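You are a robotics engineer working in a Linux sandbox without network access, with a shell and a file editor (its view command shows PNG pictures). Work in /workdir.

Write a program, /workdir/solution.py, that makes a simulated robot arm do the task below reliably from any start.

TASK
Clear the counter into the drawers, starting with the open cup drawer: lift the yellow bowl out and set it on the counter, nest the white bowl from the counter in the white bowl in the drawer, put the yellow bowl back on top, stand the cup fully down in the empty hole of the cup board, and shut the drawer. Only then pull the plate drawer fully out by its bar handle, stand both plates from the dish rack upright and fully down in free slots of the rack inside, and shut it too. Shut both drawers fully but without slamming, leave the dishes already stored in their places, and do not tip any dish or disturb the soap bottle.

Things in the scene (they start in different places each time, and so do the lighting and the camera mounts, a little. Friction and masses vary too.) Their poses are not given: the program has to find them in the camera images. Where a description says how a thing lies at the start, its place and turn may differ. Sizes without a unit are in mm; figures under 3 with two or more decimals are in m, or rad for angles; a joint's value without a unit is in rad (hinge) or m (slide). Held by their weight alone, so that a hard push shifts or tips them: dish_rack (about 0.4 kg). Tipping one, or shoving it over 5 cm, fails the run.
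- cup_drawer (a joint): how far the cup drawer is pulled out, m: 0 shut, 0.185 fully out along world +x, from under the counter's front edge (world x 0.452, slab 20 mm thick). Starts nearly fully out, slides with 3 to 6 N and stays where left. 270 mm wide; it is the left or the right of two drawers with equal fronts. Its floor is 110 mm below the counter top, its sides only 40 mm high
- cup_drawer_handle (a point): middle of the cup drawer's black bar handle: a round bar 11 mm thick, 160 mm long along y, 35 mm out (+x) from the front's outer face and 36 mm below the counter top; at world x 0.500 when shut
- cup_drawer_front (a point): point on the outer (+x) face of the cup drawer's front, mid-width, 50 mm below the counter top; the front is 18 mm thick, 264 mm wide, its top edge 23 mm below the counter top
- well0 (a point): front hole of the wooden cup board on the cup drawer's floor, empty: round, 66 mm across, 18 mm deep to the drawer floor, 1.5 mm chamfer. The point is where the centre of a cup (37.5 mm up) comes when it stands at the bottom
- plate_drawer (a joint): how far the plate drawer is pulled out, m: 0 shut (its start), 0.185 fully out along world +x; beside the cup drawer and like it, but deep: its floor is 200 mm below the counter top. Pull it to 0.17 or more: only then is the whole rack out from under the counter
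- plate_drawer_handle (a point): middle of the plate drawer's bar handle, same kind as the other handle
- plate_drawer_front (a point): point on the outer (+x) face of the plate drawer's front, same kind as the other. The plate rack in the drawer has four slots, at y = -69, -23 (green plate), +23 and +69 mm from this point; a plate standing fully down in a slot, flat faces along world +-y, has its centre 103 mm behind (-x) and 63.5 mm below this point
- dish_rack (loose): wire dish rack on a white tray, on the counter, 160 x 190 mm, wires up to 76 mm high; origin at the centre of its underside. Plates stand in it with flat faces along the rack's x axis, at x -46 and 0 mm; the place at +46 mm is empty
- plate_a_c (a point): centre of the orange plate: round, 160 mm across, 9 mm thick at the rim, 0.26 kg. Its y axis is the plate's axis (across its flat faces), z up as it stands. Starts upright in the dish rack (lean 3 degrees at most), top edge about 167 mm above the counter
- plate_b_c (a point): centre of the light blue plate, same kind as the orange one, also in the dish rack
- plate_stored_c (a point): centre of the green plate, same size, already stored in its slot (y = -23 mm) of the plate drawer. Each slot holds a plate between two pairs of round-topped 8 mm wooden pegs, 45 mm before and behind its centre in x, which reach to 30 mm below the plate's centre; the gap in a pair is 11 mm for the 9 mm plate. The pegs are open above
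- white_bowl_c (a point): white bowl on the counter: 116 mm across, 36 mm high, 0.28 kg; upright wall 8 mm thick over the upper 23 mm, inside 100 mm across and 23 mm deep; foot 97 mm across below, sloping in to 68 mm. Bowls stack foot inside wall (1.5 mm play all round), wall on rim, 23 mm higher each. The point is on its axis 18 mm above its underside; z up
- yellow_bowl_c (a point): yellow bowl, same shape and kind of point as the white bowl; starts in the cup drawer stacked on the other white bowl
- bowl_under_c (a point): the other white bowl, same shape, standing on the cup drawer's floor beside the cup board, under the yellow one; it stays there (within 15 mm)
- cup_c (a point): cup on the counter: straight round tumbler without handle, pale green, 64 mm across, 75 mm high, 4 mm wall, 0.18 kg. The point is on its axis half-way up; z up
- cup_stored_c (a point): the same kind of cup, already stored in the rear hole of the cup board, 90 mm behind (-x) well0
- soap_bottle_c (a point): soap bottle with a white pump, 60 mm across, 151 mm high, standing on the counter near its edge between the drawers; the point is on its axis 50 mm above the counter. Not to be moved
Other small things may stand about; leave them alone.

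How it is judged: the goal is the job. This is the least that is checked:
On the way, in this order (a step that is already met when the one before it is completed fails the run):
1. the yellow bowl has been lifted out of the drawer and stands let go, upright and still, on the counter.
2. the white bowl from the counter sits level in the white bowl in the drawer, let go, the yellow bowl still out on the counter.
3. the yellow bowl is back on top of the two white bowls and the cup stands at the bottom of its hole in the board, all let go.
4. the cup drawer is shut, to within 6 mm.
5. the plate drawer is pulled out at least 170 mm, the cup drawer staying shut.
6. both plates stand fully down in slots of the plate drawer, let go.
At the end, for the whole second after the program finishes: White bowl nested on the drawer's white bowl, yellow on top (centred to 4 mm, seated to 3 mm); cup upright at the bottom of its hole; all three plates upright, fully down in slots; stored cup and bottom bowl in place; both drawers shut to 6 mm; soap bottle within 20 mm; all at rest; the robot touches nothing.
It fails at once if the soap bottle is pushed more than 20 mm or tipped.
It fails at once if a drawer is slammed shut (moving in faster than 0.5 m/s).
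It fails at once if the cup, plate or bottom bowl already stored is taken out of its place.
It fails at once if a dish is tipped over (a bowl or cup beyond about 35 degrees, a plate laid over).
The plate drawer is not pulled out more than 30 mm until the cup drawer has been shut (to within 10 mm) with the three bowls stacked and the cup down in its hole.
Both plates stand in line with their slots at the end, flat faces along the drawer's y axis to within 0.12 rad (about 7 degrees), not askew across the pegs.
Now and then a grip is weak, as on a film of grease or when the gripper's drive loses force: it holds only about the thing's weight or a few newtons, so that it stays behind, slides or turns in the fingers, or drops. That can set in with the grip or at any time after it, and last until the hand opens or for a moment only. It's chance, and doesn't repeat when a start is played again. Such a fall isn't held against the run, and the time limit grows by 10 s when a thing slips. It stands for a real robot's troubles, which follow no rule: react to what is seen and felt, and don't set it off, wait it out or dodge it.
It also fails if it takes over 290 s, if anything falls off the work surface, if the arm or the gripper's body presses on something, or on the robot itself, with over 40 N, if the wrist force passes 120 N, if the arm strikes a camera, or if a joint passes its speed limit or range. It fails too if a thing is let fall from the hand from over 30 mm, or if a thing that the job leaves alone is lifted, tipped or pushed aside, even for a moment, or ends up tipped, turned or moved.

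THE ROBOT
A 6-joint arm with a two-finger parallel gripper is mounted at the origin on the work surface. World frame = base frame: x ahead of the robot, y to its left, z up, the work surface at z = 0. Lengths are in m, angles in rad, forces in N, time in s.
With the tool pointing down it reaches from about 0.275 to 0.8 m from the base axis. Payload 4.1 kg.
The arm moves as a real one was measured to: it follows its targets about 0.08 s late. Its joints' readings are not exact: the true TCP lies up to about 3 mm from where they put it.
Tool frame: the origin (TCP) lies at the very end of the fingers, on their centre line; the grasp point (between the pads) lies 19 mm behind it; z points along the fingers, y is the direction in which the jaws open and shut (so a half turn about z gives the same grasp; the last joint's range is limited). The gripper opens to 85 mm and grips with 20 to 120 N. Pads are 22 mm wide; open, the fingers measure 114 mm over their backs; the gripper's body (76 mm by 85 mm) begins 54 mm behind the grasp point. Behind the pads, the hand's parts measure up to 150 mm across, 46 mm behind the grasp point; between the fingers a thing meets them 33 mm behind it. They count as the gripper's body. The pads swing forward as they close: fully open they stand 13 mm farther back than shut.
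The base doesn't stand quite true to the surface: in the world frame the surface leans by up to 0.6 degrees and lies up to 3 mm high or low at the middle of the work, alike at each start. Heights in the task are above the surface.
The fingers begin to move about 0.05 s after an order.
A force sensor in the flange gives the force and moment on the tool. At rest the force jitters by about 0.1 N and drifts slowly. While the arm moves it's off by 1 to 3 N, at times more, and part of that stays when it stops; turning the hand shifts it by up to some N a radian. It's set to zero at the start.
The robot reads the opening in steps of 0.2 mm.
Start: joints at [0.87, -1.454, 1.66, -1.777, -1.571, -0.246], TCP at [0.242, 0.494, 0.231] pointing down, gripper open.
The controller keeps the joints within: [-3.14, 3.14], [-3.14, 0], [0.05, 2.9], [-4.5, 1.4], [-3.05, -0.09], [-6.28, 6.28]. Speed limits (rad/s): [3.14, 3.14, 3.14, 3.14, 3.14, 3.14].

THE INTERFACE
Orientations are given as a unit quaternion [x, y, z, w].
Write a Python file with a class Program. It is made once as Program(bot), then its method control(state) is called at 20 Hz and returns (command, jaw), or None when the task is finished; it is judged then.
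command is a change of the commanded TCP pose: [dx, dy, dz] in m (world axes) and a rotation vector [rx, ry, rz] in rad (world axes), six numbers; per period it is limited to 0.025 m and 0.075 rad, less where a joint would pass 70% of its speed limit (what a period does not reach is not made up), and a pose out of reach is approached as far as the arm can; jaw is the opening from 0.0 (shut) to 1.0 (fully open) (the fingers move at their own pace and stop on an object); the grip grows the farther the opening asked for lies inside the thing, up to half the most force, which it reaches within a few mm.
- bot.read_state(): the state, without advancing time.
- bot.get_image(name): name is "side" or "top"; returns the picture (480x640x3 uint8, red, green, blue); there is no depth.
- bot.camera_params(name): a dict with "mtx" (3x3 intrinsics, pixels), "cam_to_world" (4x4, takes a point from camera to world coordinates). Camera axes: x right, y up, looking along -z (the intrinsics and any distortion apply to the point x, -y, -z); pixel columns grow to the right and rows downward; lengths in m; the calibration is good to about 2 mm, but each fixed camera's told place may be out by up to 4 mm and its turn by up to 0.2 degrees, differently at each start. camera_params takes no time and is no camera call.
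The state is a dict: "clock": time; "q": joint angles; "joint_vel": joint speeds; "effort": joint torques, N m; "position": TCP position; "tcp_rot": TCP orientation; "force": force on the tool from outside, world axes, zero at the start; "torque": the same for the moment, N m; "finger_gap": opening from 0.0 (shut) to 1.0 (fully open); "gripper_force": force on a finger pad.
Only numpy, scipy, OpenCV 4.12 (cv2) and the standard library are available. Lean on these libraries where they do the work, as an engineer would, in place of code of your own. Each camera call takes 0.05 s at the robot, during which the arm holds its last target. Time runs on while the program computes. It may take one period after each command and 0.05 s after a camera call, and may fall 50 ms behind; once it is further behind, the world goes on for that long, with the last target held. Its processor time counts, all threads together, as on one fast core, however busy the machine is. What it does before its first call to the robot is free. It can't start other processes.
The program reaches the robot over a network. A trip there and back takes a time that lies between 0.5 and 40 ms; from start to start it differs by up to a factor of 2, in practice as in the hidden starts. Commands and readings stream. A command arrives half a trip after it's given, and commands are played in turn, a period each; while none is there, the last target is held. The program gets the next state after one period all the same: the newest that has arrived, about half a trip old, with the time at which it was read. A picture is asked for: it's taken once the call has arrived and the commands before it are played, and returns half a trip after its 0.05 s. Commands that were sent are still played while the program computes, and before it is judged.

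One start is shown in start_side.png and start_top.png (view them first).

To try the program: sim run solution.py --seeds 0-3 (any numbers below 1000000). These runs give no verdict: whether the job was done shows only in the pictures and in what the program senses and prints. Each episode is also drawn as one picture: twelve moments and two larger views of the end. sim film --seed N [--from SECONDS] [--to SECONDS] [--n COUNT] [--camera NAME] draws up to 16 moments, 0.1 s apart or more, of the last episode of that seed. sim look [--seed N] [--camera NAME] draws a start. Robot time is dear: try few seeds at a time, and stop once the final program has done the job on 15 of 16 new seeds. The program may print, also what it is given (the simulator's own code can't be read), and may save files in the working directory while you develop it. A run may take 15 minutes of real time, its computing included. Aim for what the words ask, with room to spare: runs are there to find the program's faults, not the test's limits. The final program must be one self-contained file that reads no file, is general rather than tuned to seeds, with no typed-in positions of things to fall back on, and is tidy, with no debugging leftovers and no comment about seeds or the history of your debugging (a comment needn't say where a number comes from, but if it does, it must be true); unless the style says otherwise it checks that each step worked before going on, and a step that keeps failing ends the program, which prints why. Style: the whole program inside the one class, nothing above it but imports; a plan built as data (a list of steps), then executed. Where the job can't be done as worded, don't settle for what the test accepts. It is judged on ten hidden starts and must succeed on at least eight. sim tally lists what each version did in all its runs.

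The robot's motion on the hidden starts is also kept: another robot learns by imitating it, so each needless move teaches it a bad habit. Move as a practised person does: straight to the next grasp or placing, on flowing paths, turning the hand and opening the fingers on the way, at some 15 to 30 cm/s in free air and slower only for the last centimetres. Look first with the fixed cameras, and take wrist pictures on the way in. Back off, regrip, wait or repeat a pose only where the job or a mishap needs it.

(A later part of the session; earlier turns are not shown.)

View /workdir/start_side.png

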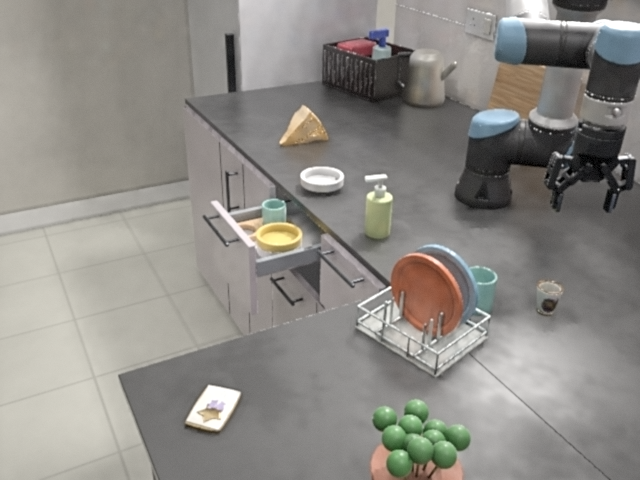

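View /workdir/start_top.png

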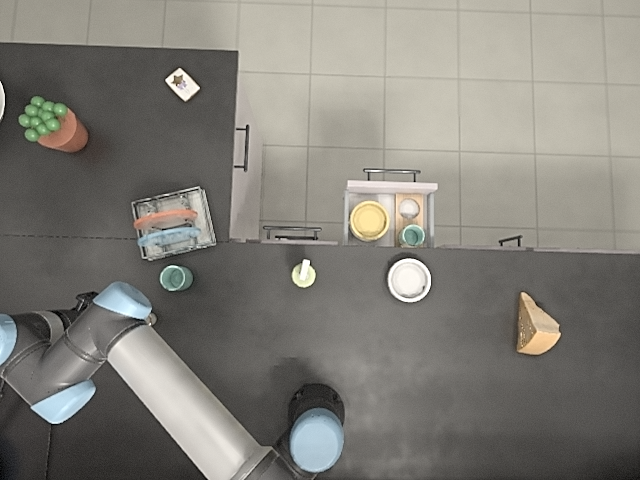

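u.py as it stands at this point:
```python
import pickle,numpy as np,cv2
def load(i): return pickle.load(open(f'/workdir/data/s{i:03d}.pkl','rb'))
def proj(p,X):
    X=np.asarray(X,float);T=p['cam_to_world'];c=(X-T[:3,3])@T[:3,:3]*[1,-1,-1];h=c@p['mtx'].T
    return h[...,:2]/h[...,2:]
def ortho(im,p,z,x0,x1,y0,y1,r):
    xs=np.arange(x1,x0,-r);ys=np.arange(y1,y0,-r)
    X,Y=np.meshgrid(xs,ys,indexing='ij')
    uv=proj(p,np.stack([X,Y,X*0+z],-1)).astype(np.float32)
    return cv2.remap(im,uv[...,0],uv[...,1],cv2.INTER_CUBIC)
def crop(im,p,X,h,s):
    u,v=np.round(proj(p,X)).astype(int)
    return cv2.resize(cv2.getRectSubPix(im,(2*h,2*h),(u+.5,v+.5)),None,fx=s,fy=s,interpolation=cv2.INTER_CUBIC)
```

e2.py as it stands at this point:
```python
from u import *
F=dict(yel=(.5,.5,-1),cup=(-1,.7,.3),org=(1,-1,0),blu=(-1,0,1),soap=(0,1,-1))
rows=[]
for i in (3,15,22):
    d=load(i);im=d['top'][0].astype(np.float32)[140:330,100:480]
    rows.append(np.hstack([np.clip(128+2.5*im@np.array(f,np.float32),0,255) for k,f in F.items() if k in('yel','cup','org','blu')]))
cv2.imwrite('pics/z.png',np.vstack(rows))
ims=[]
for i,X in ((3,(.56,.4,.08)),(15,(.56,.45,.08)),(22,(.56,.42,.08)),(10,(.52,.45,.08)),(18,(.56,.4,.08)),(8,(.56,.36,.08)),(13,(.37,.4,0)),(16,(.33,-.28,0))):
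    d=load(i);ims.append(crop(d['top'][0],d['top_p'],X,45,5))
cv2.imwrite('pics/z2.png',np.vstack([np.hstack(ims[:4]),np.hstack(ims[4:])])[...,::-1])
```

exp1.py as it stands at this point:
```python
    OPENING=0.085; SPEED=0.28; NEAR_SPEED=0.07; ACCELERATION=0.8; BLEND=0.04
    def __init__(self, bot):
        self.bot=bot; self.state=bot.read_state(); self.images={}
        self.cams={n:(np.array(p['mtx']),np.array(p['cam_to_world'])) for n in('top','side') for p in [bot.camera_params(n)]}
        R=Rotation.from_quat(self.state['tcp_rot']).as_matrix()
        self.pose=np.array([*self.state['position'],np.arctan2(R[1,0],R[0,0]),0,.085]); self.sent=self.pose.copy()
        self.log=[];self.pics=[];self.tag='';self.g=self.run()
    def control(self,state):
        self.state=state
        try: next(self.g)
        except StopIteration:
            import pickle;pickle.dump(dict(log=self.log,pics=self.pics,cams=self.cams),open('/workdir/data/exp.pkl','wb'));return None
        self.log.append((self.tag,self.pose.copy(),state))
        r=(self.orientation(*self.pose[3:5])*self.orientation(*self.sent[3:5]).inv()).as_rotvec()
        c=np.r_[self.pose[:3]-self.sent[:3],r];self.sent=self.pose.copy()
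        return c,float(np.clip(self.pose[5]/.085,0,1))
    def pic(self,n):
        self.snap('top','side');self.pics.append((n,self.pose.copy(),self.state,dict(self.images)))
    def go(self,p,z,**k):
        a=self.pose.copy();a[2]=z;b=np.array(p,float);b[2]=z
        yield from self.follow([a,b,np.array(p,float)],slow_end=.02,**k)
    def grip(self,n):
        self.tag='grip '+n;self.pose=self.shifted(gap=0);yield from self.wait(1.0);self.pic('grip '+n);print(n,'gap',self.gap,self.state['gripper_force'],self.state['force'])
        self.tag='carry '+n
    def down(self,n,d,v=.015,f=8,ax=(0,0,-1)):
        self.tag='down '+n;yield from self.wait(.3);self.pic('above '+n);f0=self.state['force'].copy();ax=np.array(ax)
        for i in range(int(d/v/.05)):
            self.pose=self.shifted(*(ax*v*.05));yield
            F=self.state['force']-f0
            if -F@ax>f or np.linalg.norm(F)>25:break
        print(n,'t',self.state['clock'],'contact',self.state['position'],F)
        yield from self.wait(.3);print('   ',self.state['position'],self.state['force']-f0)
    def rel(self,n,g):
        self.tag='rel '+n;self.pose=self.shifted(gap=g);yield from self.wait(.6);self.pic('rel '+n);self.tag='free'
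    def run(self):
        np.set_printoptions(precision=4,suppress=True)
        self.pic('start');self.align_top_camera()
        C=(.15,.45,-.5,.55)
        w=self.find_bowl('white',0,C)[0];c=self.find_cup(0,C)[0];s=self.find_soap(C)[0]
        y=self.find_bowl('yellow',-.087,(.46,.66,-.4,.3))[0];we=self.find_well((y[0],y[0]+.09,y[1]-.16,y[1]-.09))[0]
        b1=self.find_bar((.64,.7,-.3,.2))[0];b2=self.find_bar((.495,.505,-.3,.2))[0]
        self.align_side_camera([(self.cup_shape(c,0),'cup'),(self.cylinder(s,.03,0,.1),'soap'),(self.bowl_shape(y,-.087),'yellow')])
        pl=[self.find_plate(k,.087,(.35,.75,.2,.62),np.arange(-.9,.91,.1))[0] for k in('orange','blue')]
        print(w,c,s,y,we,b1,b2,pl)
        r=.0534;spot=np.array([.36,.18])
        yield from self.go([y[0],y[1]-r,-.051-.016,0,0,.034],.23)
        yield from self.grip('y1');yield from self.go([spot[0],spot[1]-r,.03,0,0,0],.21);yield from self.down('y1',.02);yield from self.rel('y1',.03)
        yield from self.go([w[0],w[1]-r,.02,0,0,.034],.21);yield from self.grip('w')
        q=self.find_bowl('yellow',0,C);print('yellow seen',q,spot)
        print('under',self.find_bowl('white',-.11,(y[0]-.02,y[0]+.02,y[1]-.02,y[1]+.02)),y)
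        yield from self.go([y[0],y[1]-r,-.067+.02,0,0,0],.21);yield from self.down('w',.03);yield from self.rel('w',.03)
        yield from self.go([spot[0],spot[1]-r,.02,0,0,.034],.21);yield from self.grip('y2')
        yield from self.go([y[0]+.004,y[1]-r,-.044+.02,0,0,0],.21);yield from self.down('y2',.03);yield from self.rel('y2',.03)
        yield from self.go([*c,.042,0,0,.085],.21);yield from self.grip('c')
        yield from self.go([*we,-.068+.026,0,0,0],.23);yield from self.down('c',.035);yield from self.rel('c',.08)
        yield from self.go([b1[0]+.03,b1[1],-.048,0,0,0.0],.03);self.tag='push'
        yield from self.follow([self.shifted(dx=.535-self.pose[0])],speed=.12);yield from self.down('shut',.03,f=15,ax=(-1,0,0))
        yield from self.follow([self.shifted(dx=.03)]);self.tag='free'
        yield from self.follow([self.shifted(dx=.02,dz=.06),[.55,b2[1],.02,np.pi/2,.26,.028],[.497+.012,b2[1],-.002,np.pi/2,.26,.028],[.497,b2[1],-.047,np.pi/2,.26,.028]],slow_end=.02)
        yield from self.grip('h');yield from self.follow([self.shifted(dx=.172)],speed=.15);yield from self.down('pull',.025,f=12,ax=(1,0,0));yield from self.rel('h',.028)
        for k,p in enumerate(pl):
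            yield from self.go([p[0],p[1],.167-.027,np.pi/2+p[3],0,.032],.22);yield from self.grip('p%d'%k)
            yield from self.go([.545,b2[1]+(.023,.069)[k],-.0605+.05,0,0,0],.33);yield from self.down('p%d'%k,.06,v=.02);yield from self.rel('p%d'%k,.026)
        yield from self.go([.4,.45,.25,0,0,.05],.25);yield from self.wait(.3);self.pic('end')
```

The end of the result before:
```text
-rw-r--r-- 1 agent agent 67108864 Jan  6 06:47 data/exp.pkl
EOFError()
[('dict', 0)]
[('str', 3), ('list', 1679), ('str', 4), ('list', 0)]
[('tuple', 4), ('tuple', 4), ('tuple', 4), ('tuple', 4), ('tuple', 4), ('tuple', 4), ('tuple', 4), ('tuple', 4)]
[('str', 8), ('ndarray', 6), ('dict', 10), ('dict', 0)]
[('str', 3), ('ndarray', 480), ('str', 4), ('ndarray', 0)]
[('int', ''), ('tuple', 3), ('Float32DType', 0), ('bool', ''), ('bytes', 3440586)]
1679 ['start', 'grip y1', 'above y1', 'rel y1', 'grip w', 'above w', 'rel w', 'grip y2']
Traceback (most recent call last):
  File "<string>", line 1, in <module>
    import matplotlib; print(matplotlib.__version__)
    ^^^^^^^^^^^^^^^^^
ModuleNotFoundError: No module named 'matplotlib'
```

```bash
cd /workdir; rm data/exp.pkl; cat >> u.py <<'E'
def plot(t,series,fn,W=1800,H=220,tags=None):
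    out=[]
    for name,Y,lim in series:
        Y=np.asarray(Y,float).reshape(len(t),-1);im=np.full((H,W,3),255,np.uint8)
        lo,hi=lim if lim else (Y.min(),Y.max()+1e-9)
        X=((t-t[0])/(t[-1]-t[0])*(W-70)+60)
        for v in np.linspace(lo,hi,5):
            r=int(H-10-(v-lo)/(hi-lo)*(H-20));cv2.line(im,(60,r),(W,r),(220,220,220));cv2.putText(im,'%.3g'%v,(0,r+4),0,.4,(0,0,0))
        if tags:
            for i in range(1,len(t)):
                if tags[i]!=tags[i-1]: cv2.line(im,(int(X[i]),0),(int(X[i]),H),(200,200,200));cv2.putText(im,'%s %.1f'%(tags[i],t[i]),(int(X[i]),22+(i%5)*10),0,.33,(90,90,90))
        for k in range(Y.shape[1]):
            cv2.polylines(im,[np.c_[X,np.clip(H-10-(Y[:,k]-lo)/(hi-lo)*(H-20),0,H)].astype(np.int32)],False,[(0,0,255),(0,160,0),(255,0,0),(0,0,0)][k%4])
        cv2.putText(im,name,(70,12),0,.5,(0,0,0));out.append(im)
    cv2.imwrite(fn,np.vstack(out))
E
cat > a1.py <<'E'
from u import *
np.set_printoptions(precision=3,suppress=True,linewidth=200)
L=pickle.load(open('data/exp1.pkl','rb'))['log']
g=lambda k:np.array([l[2][k] for l in L]);t=g('clock');P=np.array([l[1] for l in L]);T=[l[0] for l in L]
plot(t,[('F',g('force'),(-10,10)),('M',g('torque'),(-1,1)),('gap',g('finger_gap')*85,None),('gf',g('gripper_force'),None),('z',g('position'),None)],'pics/z.png',tags=T)
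for tag,n0,n1 in(('grip y1',-3,20),('rel y1',-14,12),('rel c',-14,10),('grip c',-1,14),('rel p0',-45,8)):
    i=T.index(tag);print(tag)
    for j in range(i+n0,i+n1): print('%.2f'%t[j],P[j,:3]*1e3,(g('position')[j]-P[j,:3])*1e3,g('force')[j],g('torque')[j],'%.1f %.1f'%(g('finger_gap')[j]*85,g('gripper_force')[j]))
E
python3 a1.py
```

View /workdir/pics/z.png

```text
grip y1
4.56 [ 536.153 -197.173  -63.216] [-0.104  0.055  9.   ] [-0.613 -0.633  0.229] [-0.012 -0.01  -0.01 ] 34.1 0.0
4.61 [ 536.153 -197.173  -65.6  ] [-0.037  0.018  7.989] [-0.895 -1.802  0.545] [ 0.012 -0.019 -0.012] 34.1 0.0
4.66 [ 536.153 -197.173  -67.   ] [-0.017  0.005  6.012] [-1.176 -1.043  0.411] [ 0.002 -0.021 -0.021] 34.1 0.0
4.71 [ 536.153 -197.173  -67.   ] [-0.048  0.025  3.139] [-0.838 -1.609  0.379] [-0.004 -0.015 -0.01 ] 34.1 0.0
4.76 [ 536.153 -197.173  -67.   ] [-0.108  0.058  1.036] [-0.885 -0.794 -0.679] [ 0.005 -0.02  -0.014] 34.1 0.0
4.81 [ 536.153 -197.173  -67.   ] [-0.154  0.088  0.073] [-0.669 -0.494 -0.829] [ 0.009 -0.011 -0.011] 30.5 0.0
4.86 [ 536.153 -197.173  -67.   ] [-0.107  0.057 -0.108] [-0.455 -0.945 -0.214] [ 0.008 -0.013 -0.006] 23.1 0.0
4.91 [ 536.153 -197.173  -67.   ] [-0.051  0.028 -0.088] [-0.822 -0.914 -0.047] [ 0.004 -0.011 -0.012] 15.7 0.0
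4.96 [ 536.153 -197.173  -67.   ] [-0.019 -0.038 -0.033] [-5.582 -3.535  5.042] [-0.485  0.989  0.263] 8.5 28.3
5.01 [ 536.153 -197.173  -67.   ] [ 0.118 -0.07   0.105] [-0.228 -1.158  0.411] [ 0.001 -0.154 -0.053] 7.0 57.7
5.06 [ 536.153 -197.173  -67.   ] [ 0.117 -0.065  0.104] [-0.356 -0.762  0.886] [-0.018 -0.153 -0.064] 7.0 57.7
5.11 [ 536.153 -197.173  -67.   ] [ 0.113 -0.067  0.097] [-0.274 -1.099  0.806] [-0.018 -0.153 -0.064] 7.0 57.7
5.16 [ 536.153 -197.173  -67.   ] [ 0.116 -0.068  0.104] [-0.632 -0.861  1.009] [-0.015 -0.158 -0.067] 7.0 57.7
5.21 [ 536.153 -197.173  -67.   ] [ 0.117 -0.065  0.104] [-0.444 -1.105  1.161] [-0.016 -0.159 -0.058] 7.0 57.7
5.26 [ 536.153 -197.173  -67.   ] [ 0.115 -0.064  0.097] [-0.28  -0.913  0.818] [-0.021 -0.164 -0.06 ] 7.0 57.7
5.31 [ 536.153 -197.173  -67.   ] [ 0.113 -0.067  0.097] [-0.33  -0.735  0.989] [-0.013 -0.159 -0.06 ] 7.0 57.7
5.36 [ 536.153 -197.173  -67.   ] [ 0.116 -0.068  0.104] [-0.292 -1.02   0.911] [-0.018 -0.158 -0.073] 7.0 57.7
5.41 [ 536.153 -197.173  -67.   ] [ 0.113 -0.067  0.097] [-0.242 -0.782  1.02 ] [-0.031 -0.159 -0.064] 7.0 57.7
5.46 [ 536.153 -197.173  -67.   ] [ 0.117 -0.065  0.104] [-0.146 -0.804  0.823] [-0.022 -0.154 -0.067] 7.0 57.7
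5.51 [ 536.153 -197.173  -67.   ] [ 0.113 -0.067  0.097] [-0.472 -1.02   1.04 ] [-0.026 -0.16  -0.064] 7.0 57.7
5.56 [ 536.153 -197.173  -67.   ] [ 0.116 -0.068  0.104] [-0.389 -0.88   1.092] [-0.022 -0.158 -0.066] 7.0 57.7
5.61 [ 536.153 -197.173  -67.   ] [ 0.117 -0.065  0.104] [-0.227 -1.127  0.823] [-0.021 -0.156 -0.067] 7.0 57.7
5.66 [ 536.153 -197.173  -67.   ] [ 0.115 -0.064  0.097] [-0.242 -0.953  1.074] [-0.023 -0.161 -0.065] 7.0 57.7
rel y1
10.03 [360.   126.6   26.25] [-0.164 -0.025  1.857] [-1.482 -0.508 -2.133] [-0.14  -0.009 -0.018] 7.0 57.6
10.07 [360.  126.6  25.5] [-0.175 -0.025  1.848] [-1.227 -1.187 -2.846] [-0.137 -0.011 -0.019] 7.0 57.6
10.12 [360.   126.6   24.75] [-0.18  -0.029  1.843] [-0.915 -1.389 -2.749] [-0.133 -0.012 -0.016] 7.0 57.6
10.18 [360.  126.6  24. ] [-0.183 -0.029  1.841] [-1.092 -0.849 -2.788] [-0.142 -0.012 -0.018] 7.0 57.6
10.22 [360.   126.6   23.25] [-0.186 -0.029  1.839] [-1.021 -1.278 -2.801] [-0.133 -0.015 -0.015] 7.0 57.6
10.28 [360.  126.6  22.5] [-0.182 -0.029  1.839] [-1.064 -1.11  -3.155] [-0.142 -0.012 -0.01 ] 7.0 57.7
10.32 [360.   126.6   21.75] [-0.146 -0.026  1.867] [-0.812 -1.637 -1.71 ] [-0.109  0.008 -0.01 ] 7.0 57.7
10.38 [360.  126.6  21. ] [-0.08  -0.025  1.912] [-1.745 -1.669  0.013] [-0.085  0.021 -0.009] 7.0 57.9
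10.43 [360.  126.6  21. ] [ 0.254 -0.1    1.433] [-4.113 -3.46  14.212] [-0.422  0.744  0.051] 7.0 60.0
10.47 [360.  126.6  21. ] [ 0.655 -0.164  1.042] [-5.252 -4.698 20.827] [-0.603  1.007  0.058] 7.0 61.5
10.53 [360.  126.6  21. ] [ 0.885 -0.198  0.872] [-5.943 -4.529 23.155] [-0.561  1.19   0.077] 7.0 62.1
10.57 [360.  126.6  21. ] [ 0.954 -0.182  0.854] [-5.697 -4.394 23.119] [-0.485  1.186  0.079] 7.0 62.1
10.62 [360.  126.6  21. ] [ 0.975 -0.176  0.864] [-5.788 -4.329 22.921] [-0.502  1.177  0.079] 7.0 62.1
10.68 [360.  126.6  21. ] [ 0.974 -0.171  0.869] [-5.494 -4.362 22.47 ] [-0.507  1.155  0.075] 7.0 62.0
10.72 [360.  126.6  21. ] [ 0.972 -0.171  0.87 ] [-5.546 -4.175 22.309] [-0.5    1.146  0.079] 7.0 62.0
10.78 [360.  126.6  21. ] [ 0.972 -0.171  0.87 ] [-5.698 -4.154 22.414] [-0.506  1.142  0.074] 7.0 62.0
10.82 [360.  126.6  21. ] [ 0.789 -0.066  0.714] [-1.797 -1.332 -0.338] [ 0.044  0.019 -0.025] 10.7 0.0
10.88 [360.  126.6  21. ] [ 0.16  -0.012  0.203] [-1.899 -1.269 -0.199] [ 0.011  0.016 -0.022] 18.0 0.0
10.93 [360.  126.6  21. ] [ 0.029 -0.     0.061] [-1.218 -1.56   0.061] [ 0.011 -0.006 -0.013] 25.4 0.0
10.97 [360.  126.6  21. ] [0.013 0.    0.02 ] [-0.995 -1.433  0.075] [ 0.015 -0.011 -0.013] 29.8 0.0
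11.03 [360.  126.6  21. ] [0.008 0.    0.008] [-1.137 -1.371  0.082] [ 0.013 -0.019 -0.02 ] 30.0 0.0
11.07 [360.  126.6  21. ] [ 0.004  0.    -0.001] [-1.025 -1.42  -0.078] [ 0.014 -0.011 -0.013] 30.0 0.0
11.12 [360.  126.6  21. ] [ 0.004  0.    -0.001] [-1.085 -1.505 -0.036] [ 0.015 -0.012 -0.014] 30.0 0.0
11.18 [360.  126.6  21. ] [ 0.003  0.    -0.005] [-1.222 -1.526 -0.052] [ 0.013 -0.011 -0.015] 30.0 0.0
11.22 [360.  126.6  21. ] [ 0.003  0.    -0.005] [-0.953 -1.507 -0.171] [ 0.015 -0.02  -0.012] 30.0 0.0
11.28 [360.  126.6  21. ] [ 0.003  0.    -0.005] [-1.298 -1.324  0.133] [ 0.014  0.002 -0.02 ] 30.0 0.0
rel c
44.13 [ 579.849 -269.6    -51.75 ] [-0.098  0.082  1.824] [-0.988 -1.301 -1.769] [ 0.014 -0.018 -0.022] 62.8 65.8
44.18 [ 579.849 -269.6    -52.5  ] [-0.099  0.087  1.823] [-1.049 -1.334 -1.653] [ 0.006 -0.016 -0.021] 62.8 65.8
44.23 [ 579.849 -269.6    -53.25 ] [-0.103  0.09   1.816] [-1.349 -0.943 -2.011] [ 0.005 -0.014 -0.019] 62.8 65.8
44.28 [ 579.849 -269.6    -54.   ] [-0.099  0.083  1.822] [-1.096 -0.727 -1.252] [ 0.003 -0.016 -0.016] 62.8 65.8
44.33 [ 579.849 -269.6    -54.75 ] [-0.099  0.087  1.819] [-1.238 -0.669 -1.508] [ 0.008 -0.019 -0.016] 62.8 65.8
44.38 [ 579.849 -269.6    -55.5  ] [-0.102  0.085  1.817] [-1.186 -0.769 -1.468] [ 0.001 -0.025 -0.024] 62.8 65.8
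44.43 [ 579.849 -269.6    -56.25 ] [-0.104  0.087  1.821] [-1.637 -0.713 -1.268] [-0.002 -0.02  -0.02 ] 62.8 65.8
44.48 [ 579.849 -269.6    -57.   ] [-0.101  0.089  1.822] [-1.684 -0.722 -1.015] [-0.001 -0.028 -0.023] 62.8 65.8
44.53 [ 579.849 -269.6    -57.   ] [0.142 0.011 1.348] [-2.021  0.623  9.871] [ 0.808  0.293 -0.032] 62.8 66.9
44.58 [ 579.849 -269.6    -57.   ] [ 0.454 -0.067  1.111] [-3.337  2.621 16.707] [ 1.443  0.735 -0.028] 62.8 67.7
44.63 [ 579.849 -269.6    -57.   ] [ 0.612 -0.096  1.053] [-3.452  3.241 17.366] [ 1.58   0.941 -0.024] 62.8 67.8
44.68 [ 579.849 -269.6    -57.   ] [ 0.636 -0.137  1.068] [-3.178  2.188 16.323] [ 1.303  0.877 -0.035] 62.8 67.7
44.73 [ 579.849 -269.6    -57.   ] [ 0.639 -0.162  1.072] [-3.096  2.589 15.963] [ 1.31   0.848 -0.041] 62.8 67.6
44.78 [ 579.849 -269.6    -57.   ] [ 0.639 -0.162  1.077] [-3.14   2.245 15.86 ] [ 1.312  0.847 -0.043] 62.8 67.6
44.83 [ 579.849 -269.6    -57.   ] [ 0.639 -0.162  1.077] [-3.323  2.586 15.724] [ 1.315  0.846 -0.034] 62.8 67.6
44.88 [ 579.849 -269.6    -57.   ] [ 0.641 -0.164  1.078] [-3.262  2.133 16.083] [ 1.315  0.846 -0.041] 62.8 67.6
44.93 [ 579.849 -269.6    -57.   ] [ 0.48  -0.195  0.828] [-1.424 -1.504 -0.208] [-0.006 -0.034 -0.015] 66.3 0.0
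44.98 [ 579.849 -269.6    -57.   ] [ 0.117 -0.042  0.268] [-1.338 -1.379 -0.515] [ 0.005  0.01  -0.018] 73.1 0.0
45.03 [ 579.849 -269.6    -57.   ] [0.024 0.009 0.07 ] [-1.558 -1.023  0.432] [-0.006 -0.012 -0.024] 79.2 0.0
45.08 [ 579.849 -269.6    -57.   ] [0.008 0.002 0.02 ] [-1.234 -1.15   0.393] [-0.011 -0.018 -0.018] 80.0 0.0
45.13 [ 579.849 -269.6    -57.   ] [ 0.002  0.007 -0.002] [-1.052 -0.61   0.265] [-0.    -0.009 -0.017] 80.0 0.0
45.18 [ 579.849 -269.6    -57.   ] [-0.003  0.01  -0.017] [-1.26  -1.036  0.294] [ 0.003 -0.012 -0.016] 80.0 0.0
45.23 [ 579.849 -269.6    -57.   ] [-0.003  0.01  -0.017] [-1.401 -0.987  0.525] [-0.006 -0.011 -0.013] 80.0 0.0
45.28 [ 579.849 -269.6    -57.   ] [-0.003  0.01  -0.017] [-1.13  -0.901  0.264] [ 0.004 -0.019 -0.023] 80.0 0.0
grip c
37.32 [393.949 357.417  42.   ] [-0.014  0.001  6.094] [-0.974 -0.785  0.224] [ 0.013 -0.017 -0.016] 85.0 0.0
37.37 [393.949 357.417  42.   ] [-0.052 -0.026  3.138] [-1.213 -0.147  0.003] [ 0.006 -0.007 -0.019] 85.0 0.0
37.42 [393.949 357.417  42.   ] [-0.062 -0.039  1.079] [-1.808 -0.493 -0.514] [ 0.006 -0.012 -0.02 ] 85.0 0.0
37.47 [393.949 357.417  42.   ] [-0.13  -0.078  0.085] [-1.24  -0.71  -0.723] [ 0.007 -0.015 -0.022] 81.6 0.0
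37.52 [393.949 357.417  42.   ] [-0.083 -0.05  -0.103] [-1.091 -0.773  0.285] [ 0.002 -0.006 -0.011] 75.2 0.0
37.57 [393.949 357.417  42.   ] [-0.023 -0.055 -0.079] [-1.588 -1.054  0.863] [-0.001  0.038 -0.021] 68.3 0.1
37.62 [393.949 357.417  42.   ] [0.314 0.158 0.377] [ 0.037 -0.142  6.795] [ 0.037 -0.187 -0.007] 62.9 65.0
37.67 [393.949 357.417  42.   ] [0.399 0.206 0.503] [-1.021 -1.128  7.023] [-0.016  0.005 -0.009] 62.9 64.2
37.72 [393.949 357.417  42.   ] [0.403 0.201 0.501] [-0.966 -1.125  6.867] [-0.005  0.007 -0.003] 62.9 64.2
37.77 [393.949 357.417  42.   ] [0.405 0.206 0.502] [-0.908 -1.122  6.587] [-0.008 -0.001 -0.008] 62.9 64.2
37.82 [393.949 357.417  42.   ] [0.405 0.199 0.503] [-0.989 -1.087  6.855] [-0.008 -0.002 -0.012] 62.9 64.2
37.87 [393.949 357.417  42.   ] [0.405 0.206 0.502] [-0.813 -1.145  6.52 ] [-0.004  0.007 -0.002] 62.9 64.2
37.92 [393.949 357.417  42.   ] [0.399 0.203 0.497] [-0.902 -1.302  6.648] [-0.003 -0.002 -0.001] 62.9 64.2
37.97 [393.949 357.417  42.   ] [0.399 0.203 0.497] [-0.812 -0.912  6.651] [-0.    -0.004 -0.006] 62.9 64.2
38.02 [393.949 357.417  42.   ] [0.403 0.198 0.497] [-0.87  -1.126  6.769] [-0.003  0.003 -0.008] 62.9 64.2
rel p0
68.37 [545.    103.033 -24.5  ] [-0.162  0.02   2.464] [-0.706 -0.76  -2.143] [ 0.013 -0.014 -0.012] 8.1 58.6
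68.42 [545.    103.033 -25.5  ] [-0.158  0.017  2.466] [-1.411 -0.633 -2.517] [ 0.009 -0.016 -0.02 ] 8.1 58.6
68.47 [545.    103.033 -26.5  ] [-0.164  0.017  2.465] [-1.222 -0.844 -2.485] [ 0.008 -0.021 -0.014] 8.1 58.6
68.52 [545.    103.033 -27.5  ] [-0.16   0.023  2.465] [-0.754 -0.884 -2.041] [ 0.112 -0.038 -0.018] 8.1 58.6
68.57 [545.    103.033 -28.5  ] [-0.124  0.08   2.495] [-0.857  0.114 -1.22 ] [ 0.345 -0.084 -0.051] 8.1 58.6
68.62 [545.    103.033 -29.5  ] [-0.113  0.142  2.51 ] [-0.907  0.501 -1.288] [ 0.495 -0.07  -0.073] 8.1 58.6
68.67 [545.    103.033 -30.5  ] [-0.13   0.188  2.498] [-1.261  0.946 -1.483] [ 0.585 -0.039 -0.082] 8.1 58.6
68.72 [545.    103.033 -31.5  ] [-0.145  0.222  2.493] [-1.311  1.118 -0.941] [ 0.641 -0.034 -0.091] 8.1 58.6
68.77 [545.    103.033 -32.5  ] [-0.145  0.238  2.493] [-1.522  1.019 -1.804] [ 0.674 -0.03  -0.096] 8.1 58.6
68.82 [545.    103.033 -33.5  ] [-0.146  0.251  2.493] [-0.923  1.213 -1.989] [ 0.695 -0.013 -0.088] 8.1 58.6
68.87 [545.    103.033 -34.5  ] [-0.147  0.261  2.496] [-0.762  1.165 -1.253] [ 0.755  0.037 -0.067] 8.1 58.6
68.92 [545.    103.033 -35.5  ] [-0.172  0.302  2.501] [-2.22   1.697 -0.061] [0.924 0.29  0.032] 8.1 58.8
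68.97 [545.    103.033 -36.5  ] [-0.207  0.376  2.5  ] [-1.904  1.795 -0.265] [1.14  0.317 0.109] 8.1 58.7
69.02 [545.    103.033 -37.5  ] [-0.222  0.458  2.491] [-1.664  2.588 -0.806] [1.324 0.194 0.139] 8.1 58.6
69.07 [545.    103.033 -38.5  ] [-0.212  0.513  2.485] [-1.374  3.05  -1.212] [1.447 0.099 0.158] 8.1 58.6
69.12 [545.    103.033 -39.5  ] [-0.192  0.558  2.498] [-1.438  3.206 -1.046] [1.541 0.053 0.17 ] 8.1 58.6
69.17 [545.    103.033 -40.5  ] [-0.177  0.586  2.504] [-1.586  3.563 -1.589] [1.602 0.014 0.178] 8.1 58.6
69.22 [545.    103.033 -41.5  ] [-0.163  0.605  2.517] [-1.433  3.89  -1.05 ] [ 1.633 -0.003  0.171] 8.1 58.6
69.27 [545.    103.033 -42.5  ] [-0.152  0.624  2.526] [-1.372  3.294 -0.71 ] [ 1.659 -0.012  0.184] 8.1 58.6
69.32 [545.    103.033 -43.5  ] [-0.147  0.633  2.527] [-1.841  3.631 -0.782] [ 1.709 -0.021  0.181] 8.1 58.6
69.37 [545.    103.033 -44.5  ] [-0.148  0.646  2.528] [-1.927  3.644 -0.03 ] [ 1.723 -0.032  0.184] 8.1 58.6
69.42 [545.    103.033 -45.5  ] [-0.145  0.659  2.533] [-1.856  3.916 -1.031] [ 1.757 -0.029  0.189] 8.1 58.6
69.47 [545.    103.033 -46.5  ] [-0.14   0.669  2.537] [-1.656  4.06  -0.673] [ 1.773 -0.031  0.192] 8.1 58.6
69.52 [545.    103.033 -47.5  ] [-0.143  0.672  2.536] [-2.215  4.217 -0.543] [ 1.788 -0.03   0.193] 8.1 58.6
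69.57 [545.    103.033 -48.5  ] [-0.136  0.678  2.538] [-1.694  3.93  -1.465] [ 1.818 -0.029  0.198] 8.1 58.6
69.62 [545.    103.033 -49.5  ] [-0.144  0.689  2.534] [-1.827  4.004 -0.895] [ 1.822 -0.035  0.2  ] 8.1 58.6
69.67 [545.    103.033 -50.5  ] [-0.138  0.692  2.539] [-1.755  3.992 -0.463] [ 1.837 -0.032  0.197] 8.1 58.6
69.72 [545.    103.033 -51.5  ] [-0.136  0.701  2.545] [-2.037  4.153 -0.421] [ 1.854 -0.035  0.201] 8.1 58.6
69.77 [545.    103.033 -52.5  ] [-0.138  0.705  2.544] [-1.404  3.888 -0.099] [ 1.875 -0.038  0.206] 8.1 58.6
69.82 [545.    103.033 -53.5  ] [-0.138  0.708  2.546] [-1.262  3.923 -0.367] [ 1.889 -0.033  0.224] 8.1 58.7
69.87 [545.    103.033 -54.5  ] [-0.134  0.717  2.548] [-1.175  4.144 -1.079] [ 1.9   -0.036  0.213] 8.1 58.7
69.92 [545.    103.033 -55.5  ] [-0.137  0.721  2.542] [-1.914  3.987 -0.873] [ 1.922 -0.039  0.212] 8.1 58.7
69.97 [545.    103.033 -56.5  ] [-0.134  0.734  2.547] [-1.637  4.242 -0.511] [ 1.926 -0.045  0.212] 8.1 58.7
70.02 [545.    103.033 -57.5  ] [-0.135  0.734  2.551] [-1.67   4.459 -0.643] [ 1.949 -0.032  0.219] 8.1 58.7
70.07 [545.    103.033 -58.5  ] [-0.134  0.744  2.547] [-1.581  3.779 -0.963] [ 1.974 -0.04   0.226] 8.1 58.7
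70.12 [545.    103.033 -59.5  ] [-0.136  0.747  2.549] [-1.529  4.917 -0.387] [ 1.97  -0.04   0.228] 8.1 58.7
70.17 [545.    103.033 -60.5  ] [-0.135  0.75   2.549] [-1.826  4.943 -0.291] [ 1.989 -0.032  0.229] 8.1 58.7
70.22 [545.    103.033 -61.5  ] [-0.137  0.76   2.549] [-1.756  5.001 -0.354] [ 1.991 -0.039  0.224] 8.1 58.7
70.27 [545.    103.033 -62.5  ] [-0.134  0.763  2.553] [-1.224  4.982 -0.481] [ 2.017 -0.031  0.24 ] 8.1 58.7
70.32 [545.    103.033 -62.5  ] [0.103 0.756 1.734] [-0.325  5.38   8.705] [ 2.07  -0.061  0.244] 8.1 60.0
70.37 [545.    103.033 -62.5  ] [0.653 0.748 1.231] [ 1.2    5.661 13.45 ] [ 2.145 -0.397  0.257] 8.1 60.7
70.42 [545.    103.033 -62.5  ] [0.968 0.737 1.007] [ 1.134  5.401 13.478] [ 2.181 -0.437  0.253] 8.1 60.8
70.47 [545.    103.033 -62.5  ] [1.038 0.736 0.963] [ 0.983  5.208 12.748] [ 2.18  -0.433  0.25 ] 8.1 60.7
70.52 [545.    103.033 -62.5  ] [1.047 0.739 0.96 ] [ 1.194  5.265 12.492] [ 2.169 -0.442  0.249] 8.1 60.7
70.57 [545.    103.033 -62.5  ] [1.054 0.732 0.967] [ 1.192  5.399 12.243] [ 2.168 -0.456  0.247] 8.1 60.7
70.62 [545.    103.033 -62.5  ] [1.048 0.739 0.97 ] [ 1.312  5.122 12.285] [ 2.16  -0.473  0.245] 8.1 60.6
70.67 [545.    103.033 -62.5  ] [1.05  0.732 0.97 ] [ 1.441  5.186 12.252] [ 2.17  -0.462  0.252] 8.1 60.6
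70.72 [545.    103.033 -62.5  ] [0.705 0.463 0.715] [-1.37  -1.463  0.022] [-0.102 -0.012 -0.023] 11.7 0.0
70.77 [545.    103.033 -62.5  ] [0.127 0.107 0.199] [-1.178 -0.702  0.066] [-0.011  0.018 -0.016] 18.9 0.0
70.82 [545.    103.033 -62.5  ] [0.014 0.046 0.044] [-1.259 -0.979  0.479] [-0.007 -0.01  -0.022] 25.4 0.0
70.87 [545.    103.033 -62.5  ] [-0.003  0.027  0.002] [-1.146 -0.881  0.569] [ 0.002 -0.005 -0.02 ] 25.9 0.0
70.92 [545.    103.033 -62.5  ] [ 0.005  0.014 -0.006] [-1.167 -1.008  0.625] [-0.005 -0.013 -0.021] 25.9 0.0
70.97 [545.    103.033 -62.5  ] [-0.006  0.008 -0.022] [-1.307 -0.85   0.924] [-0.007 -0.013 -0.019] 25.9 0.0
```

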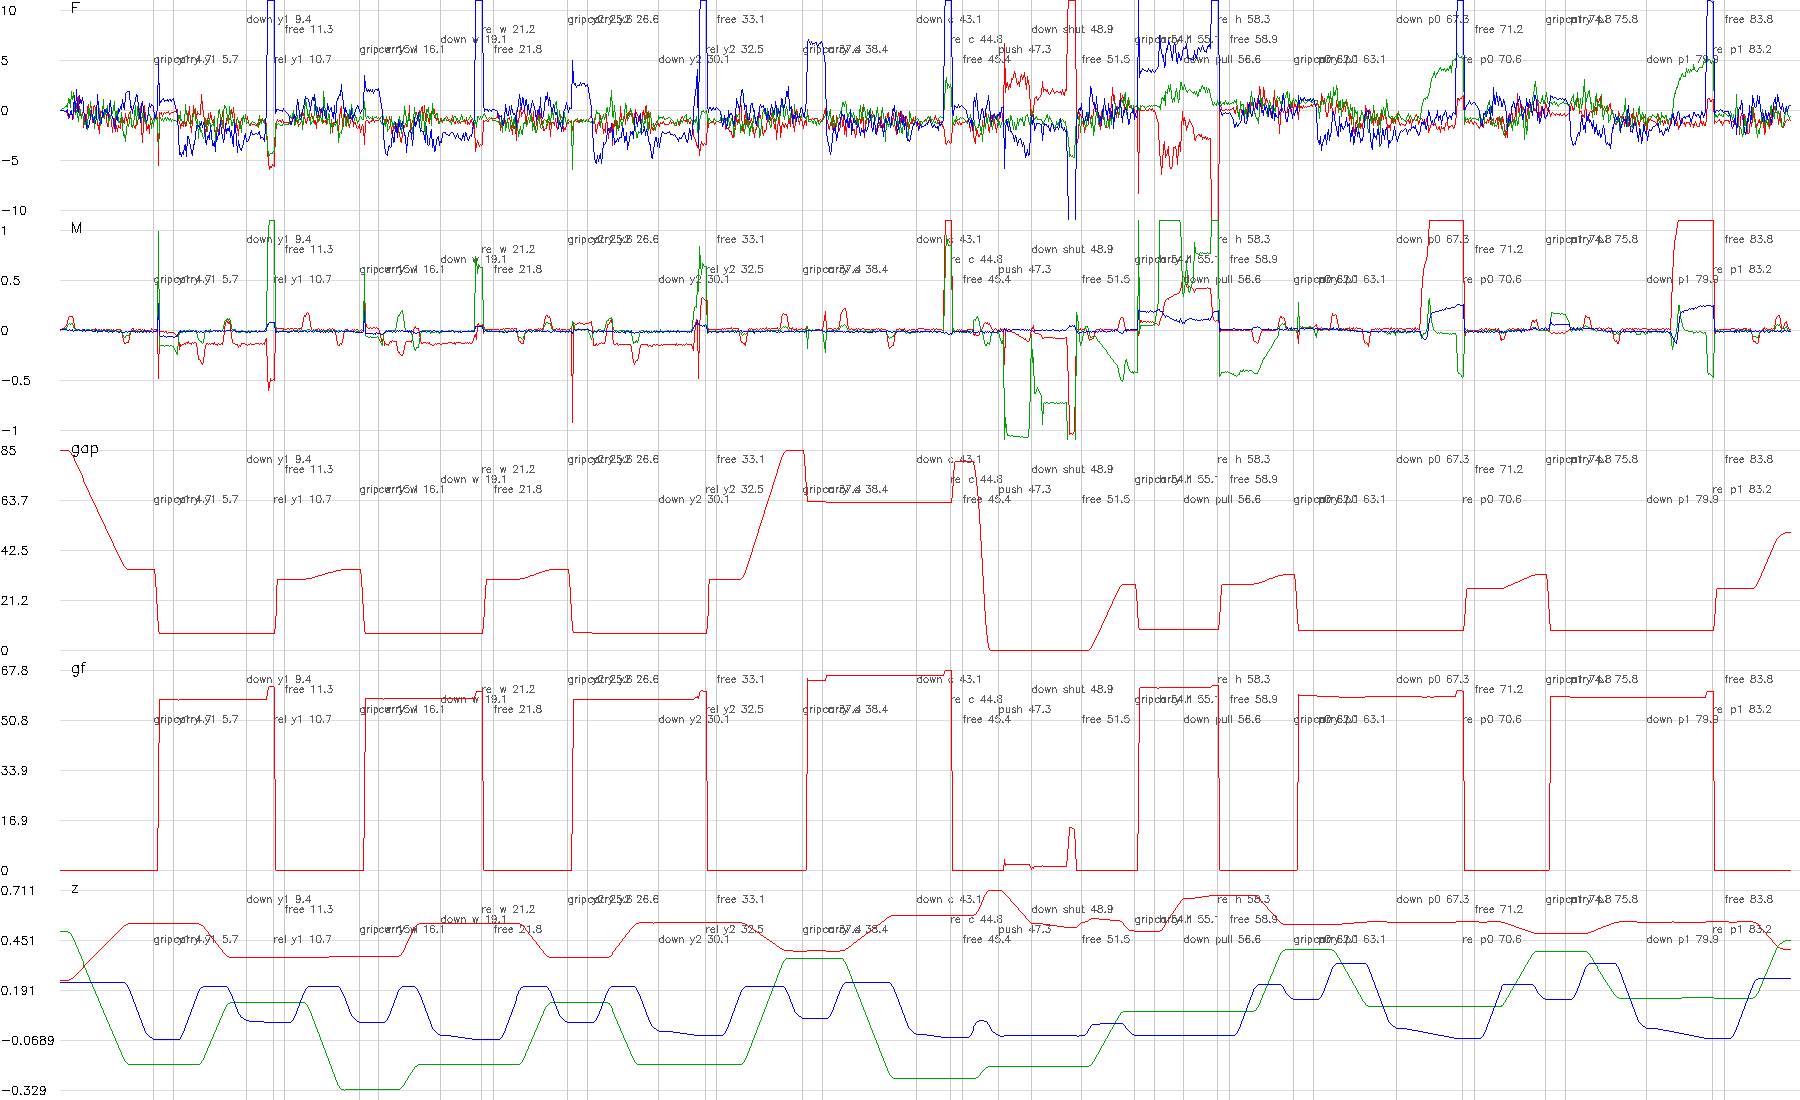

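```bash
cd /workdir; python3 - <<'E'
s=open('exp1.py').read()
s=s[:s.index('    def run(self)')].replace("import pickle;pickle.dump(dict(log=self.log,pics=self.pics,cams=self.cams),open('/workdir/data/exp.pkl','wb'));","").replace("self.pic('above '+n);","")
s+='''    def run(self):
        np.set_printoptions(precision=4,suppress=True)
        for k,(x,y) in enumerate(((.73,.40),(.30,.17),(.42,-.14),(.18,-.30),(.42,-.46))):
            yield from self.go([x,y,.01,0,0,0],(.24,.24,.2,.12,.1)[k]);yield from self.down('p',.02,v=.008,f=3)
        yield from self.follow([self.shifted(dz=.03)])
'''
open('exp2.py','w').write(s)
E
cat part_head.py part_vis.py part_mot.py exp2.py > dev.py; sim run dev.py --seeds 2,4
```

```text
seed 2: ran (26.11 s)
  peaks (forces smoothed over 0.04 s; joint_speed as a share of its limit): {'wrist_N': 62.27, 'joint_speed': 0.5}
  printed:
    p t 4.2417 contact [0.73   0.4    0.0061] [-3.3806 -0.9449  5.7587]
        [0.7301 0.4001 0.006 ] [-5.0068 -2.3719  7.9487]
    p t 9.8417 contact [0.3001 0.17   0.0028] [-15.0868  -2.2178  33.2764]
        [0.3002 0.1701 0.0027] [-26.3206  -4.6096  54.2355]
    p t 14.9917 contact [ 0.42 -0.14 -0.  ] [-7.3264  4.483  18.7749]
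        [ 0.4201 -0.1401 -0.0001] [-13.5759   7.8123  30.5029]
    p t 19.5417 contact [ 0.18   -0.3001 -0.0013] [-1.6051  9.2958 21.4963]
        [ 0.18   -0.3002 -0.0014] [-4.9478 20.7568 45.0769]
    p t 24.0917 contact [ 0.42   -0.4601 -0.0023] [-3.373   5.5155 12.1509]
        [ 0.42   -0.4601 -0.0024] [-5.2387  7.8456 16.1223]
seed 4: ran (26.11 s)
  peaks (forces smoothed over 0.04 s; joint_speed as a share of its limit): {'wrist_N': 62.27, 'joint_speed': 0.5}
  printed:
    p t 4.2417 contact [0.73   0.4    0.0061] [-3.6701 -1.8176  5.6806]
        [0.7301 0.4001 0.006 ] [-5.8481 -2.7818  7.9044]
    p t 9.8417 contact [0.3001 0.17   0.0028] [-14.3926  -2.0713  33.6069]
        [0.3002 0.1701 0.0027] [-25.5028  -4.4239  54.7794]
    p t 14.9917 contact [ 0.42 -0.14 -0.  ] [-7.1516  3.6984 18.8118]
        [ 0.4201 -0.1401 -0.0001] [-13.2015   6.6593  30.1559]
    p t 19.5417 contact [ 0.18   -0.3001 -0.0013] [-2.0106  8.9992 21.591 ]
        [ 0.18   -0.3002 -0.0014] [-4.9295 20.9357 44.7064]
    p t 24.0917 contact [ 0.42   -0.4601 -0.0023] [-3.9474  4.0255 12.062 ]
        [ 0.42   -0.4601 -0.0024] [-5.8957  6.4654 15.7494]
seed 2 drawn, picture: /workdir/pics/film_29_2.png
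seed 4 drawn, picture: /workdir/pics/film_29_4.png
2 run
```

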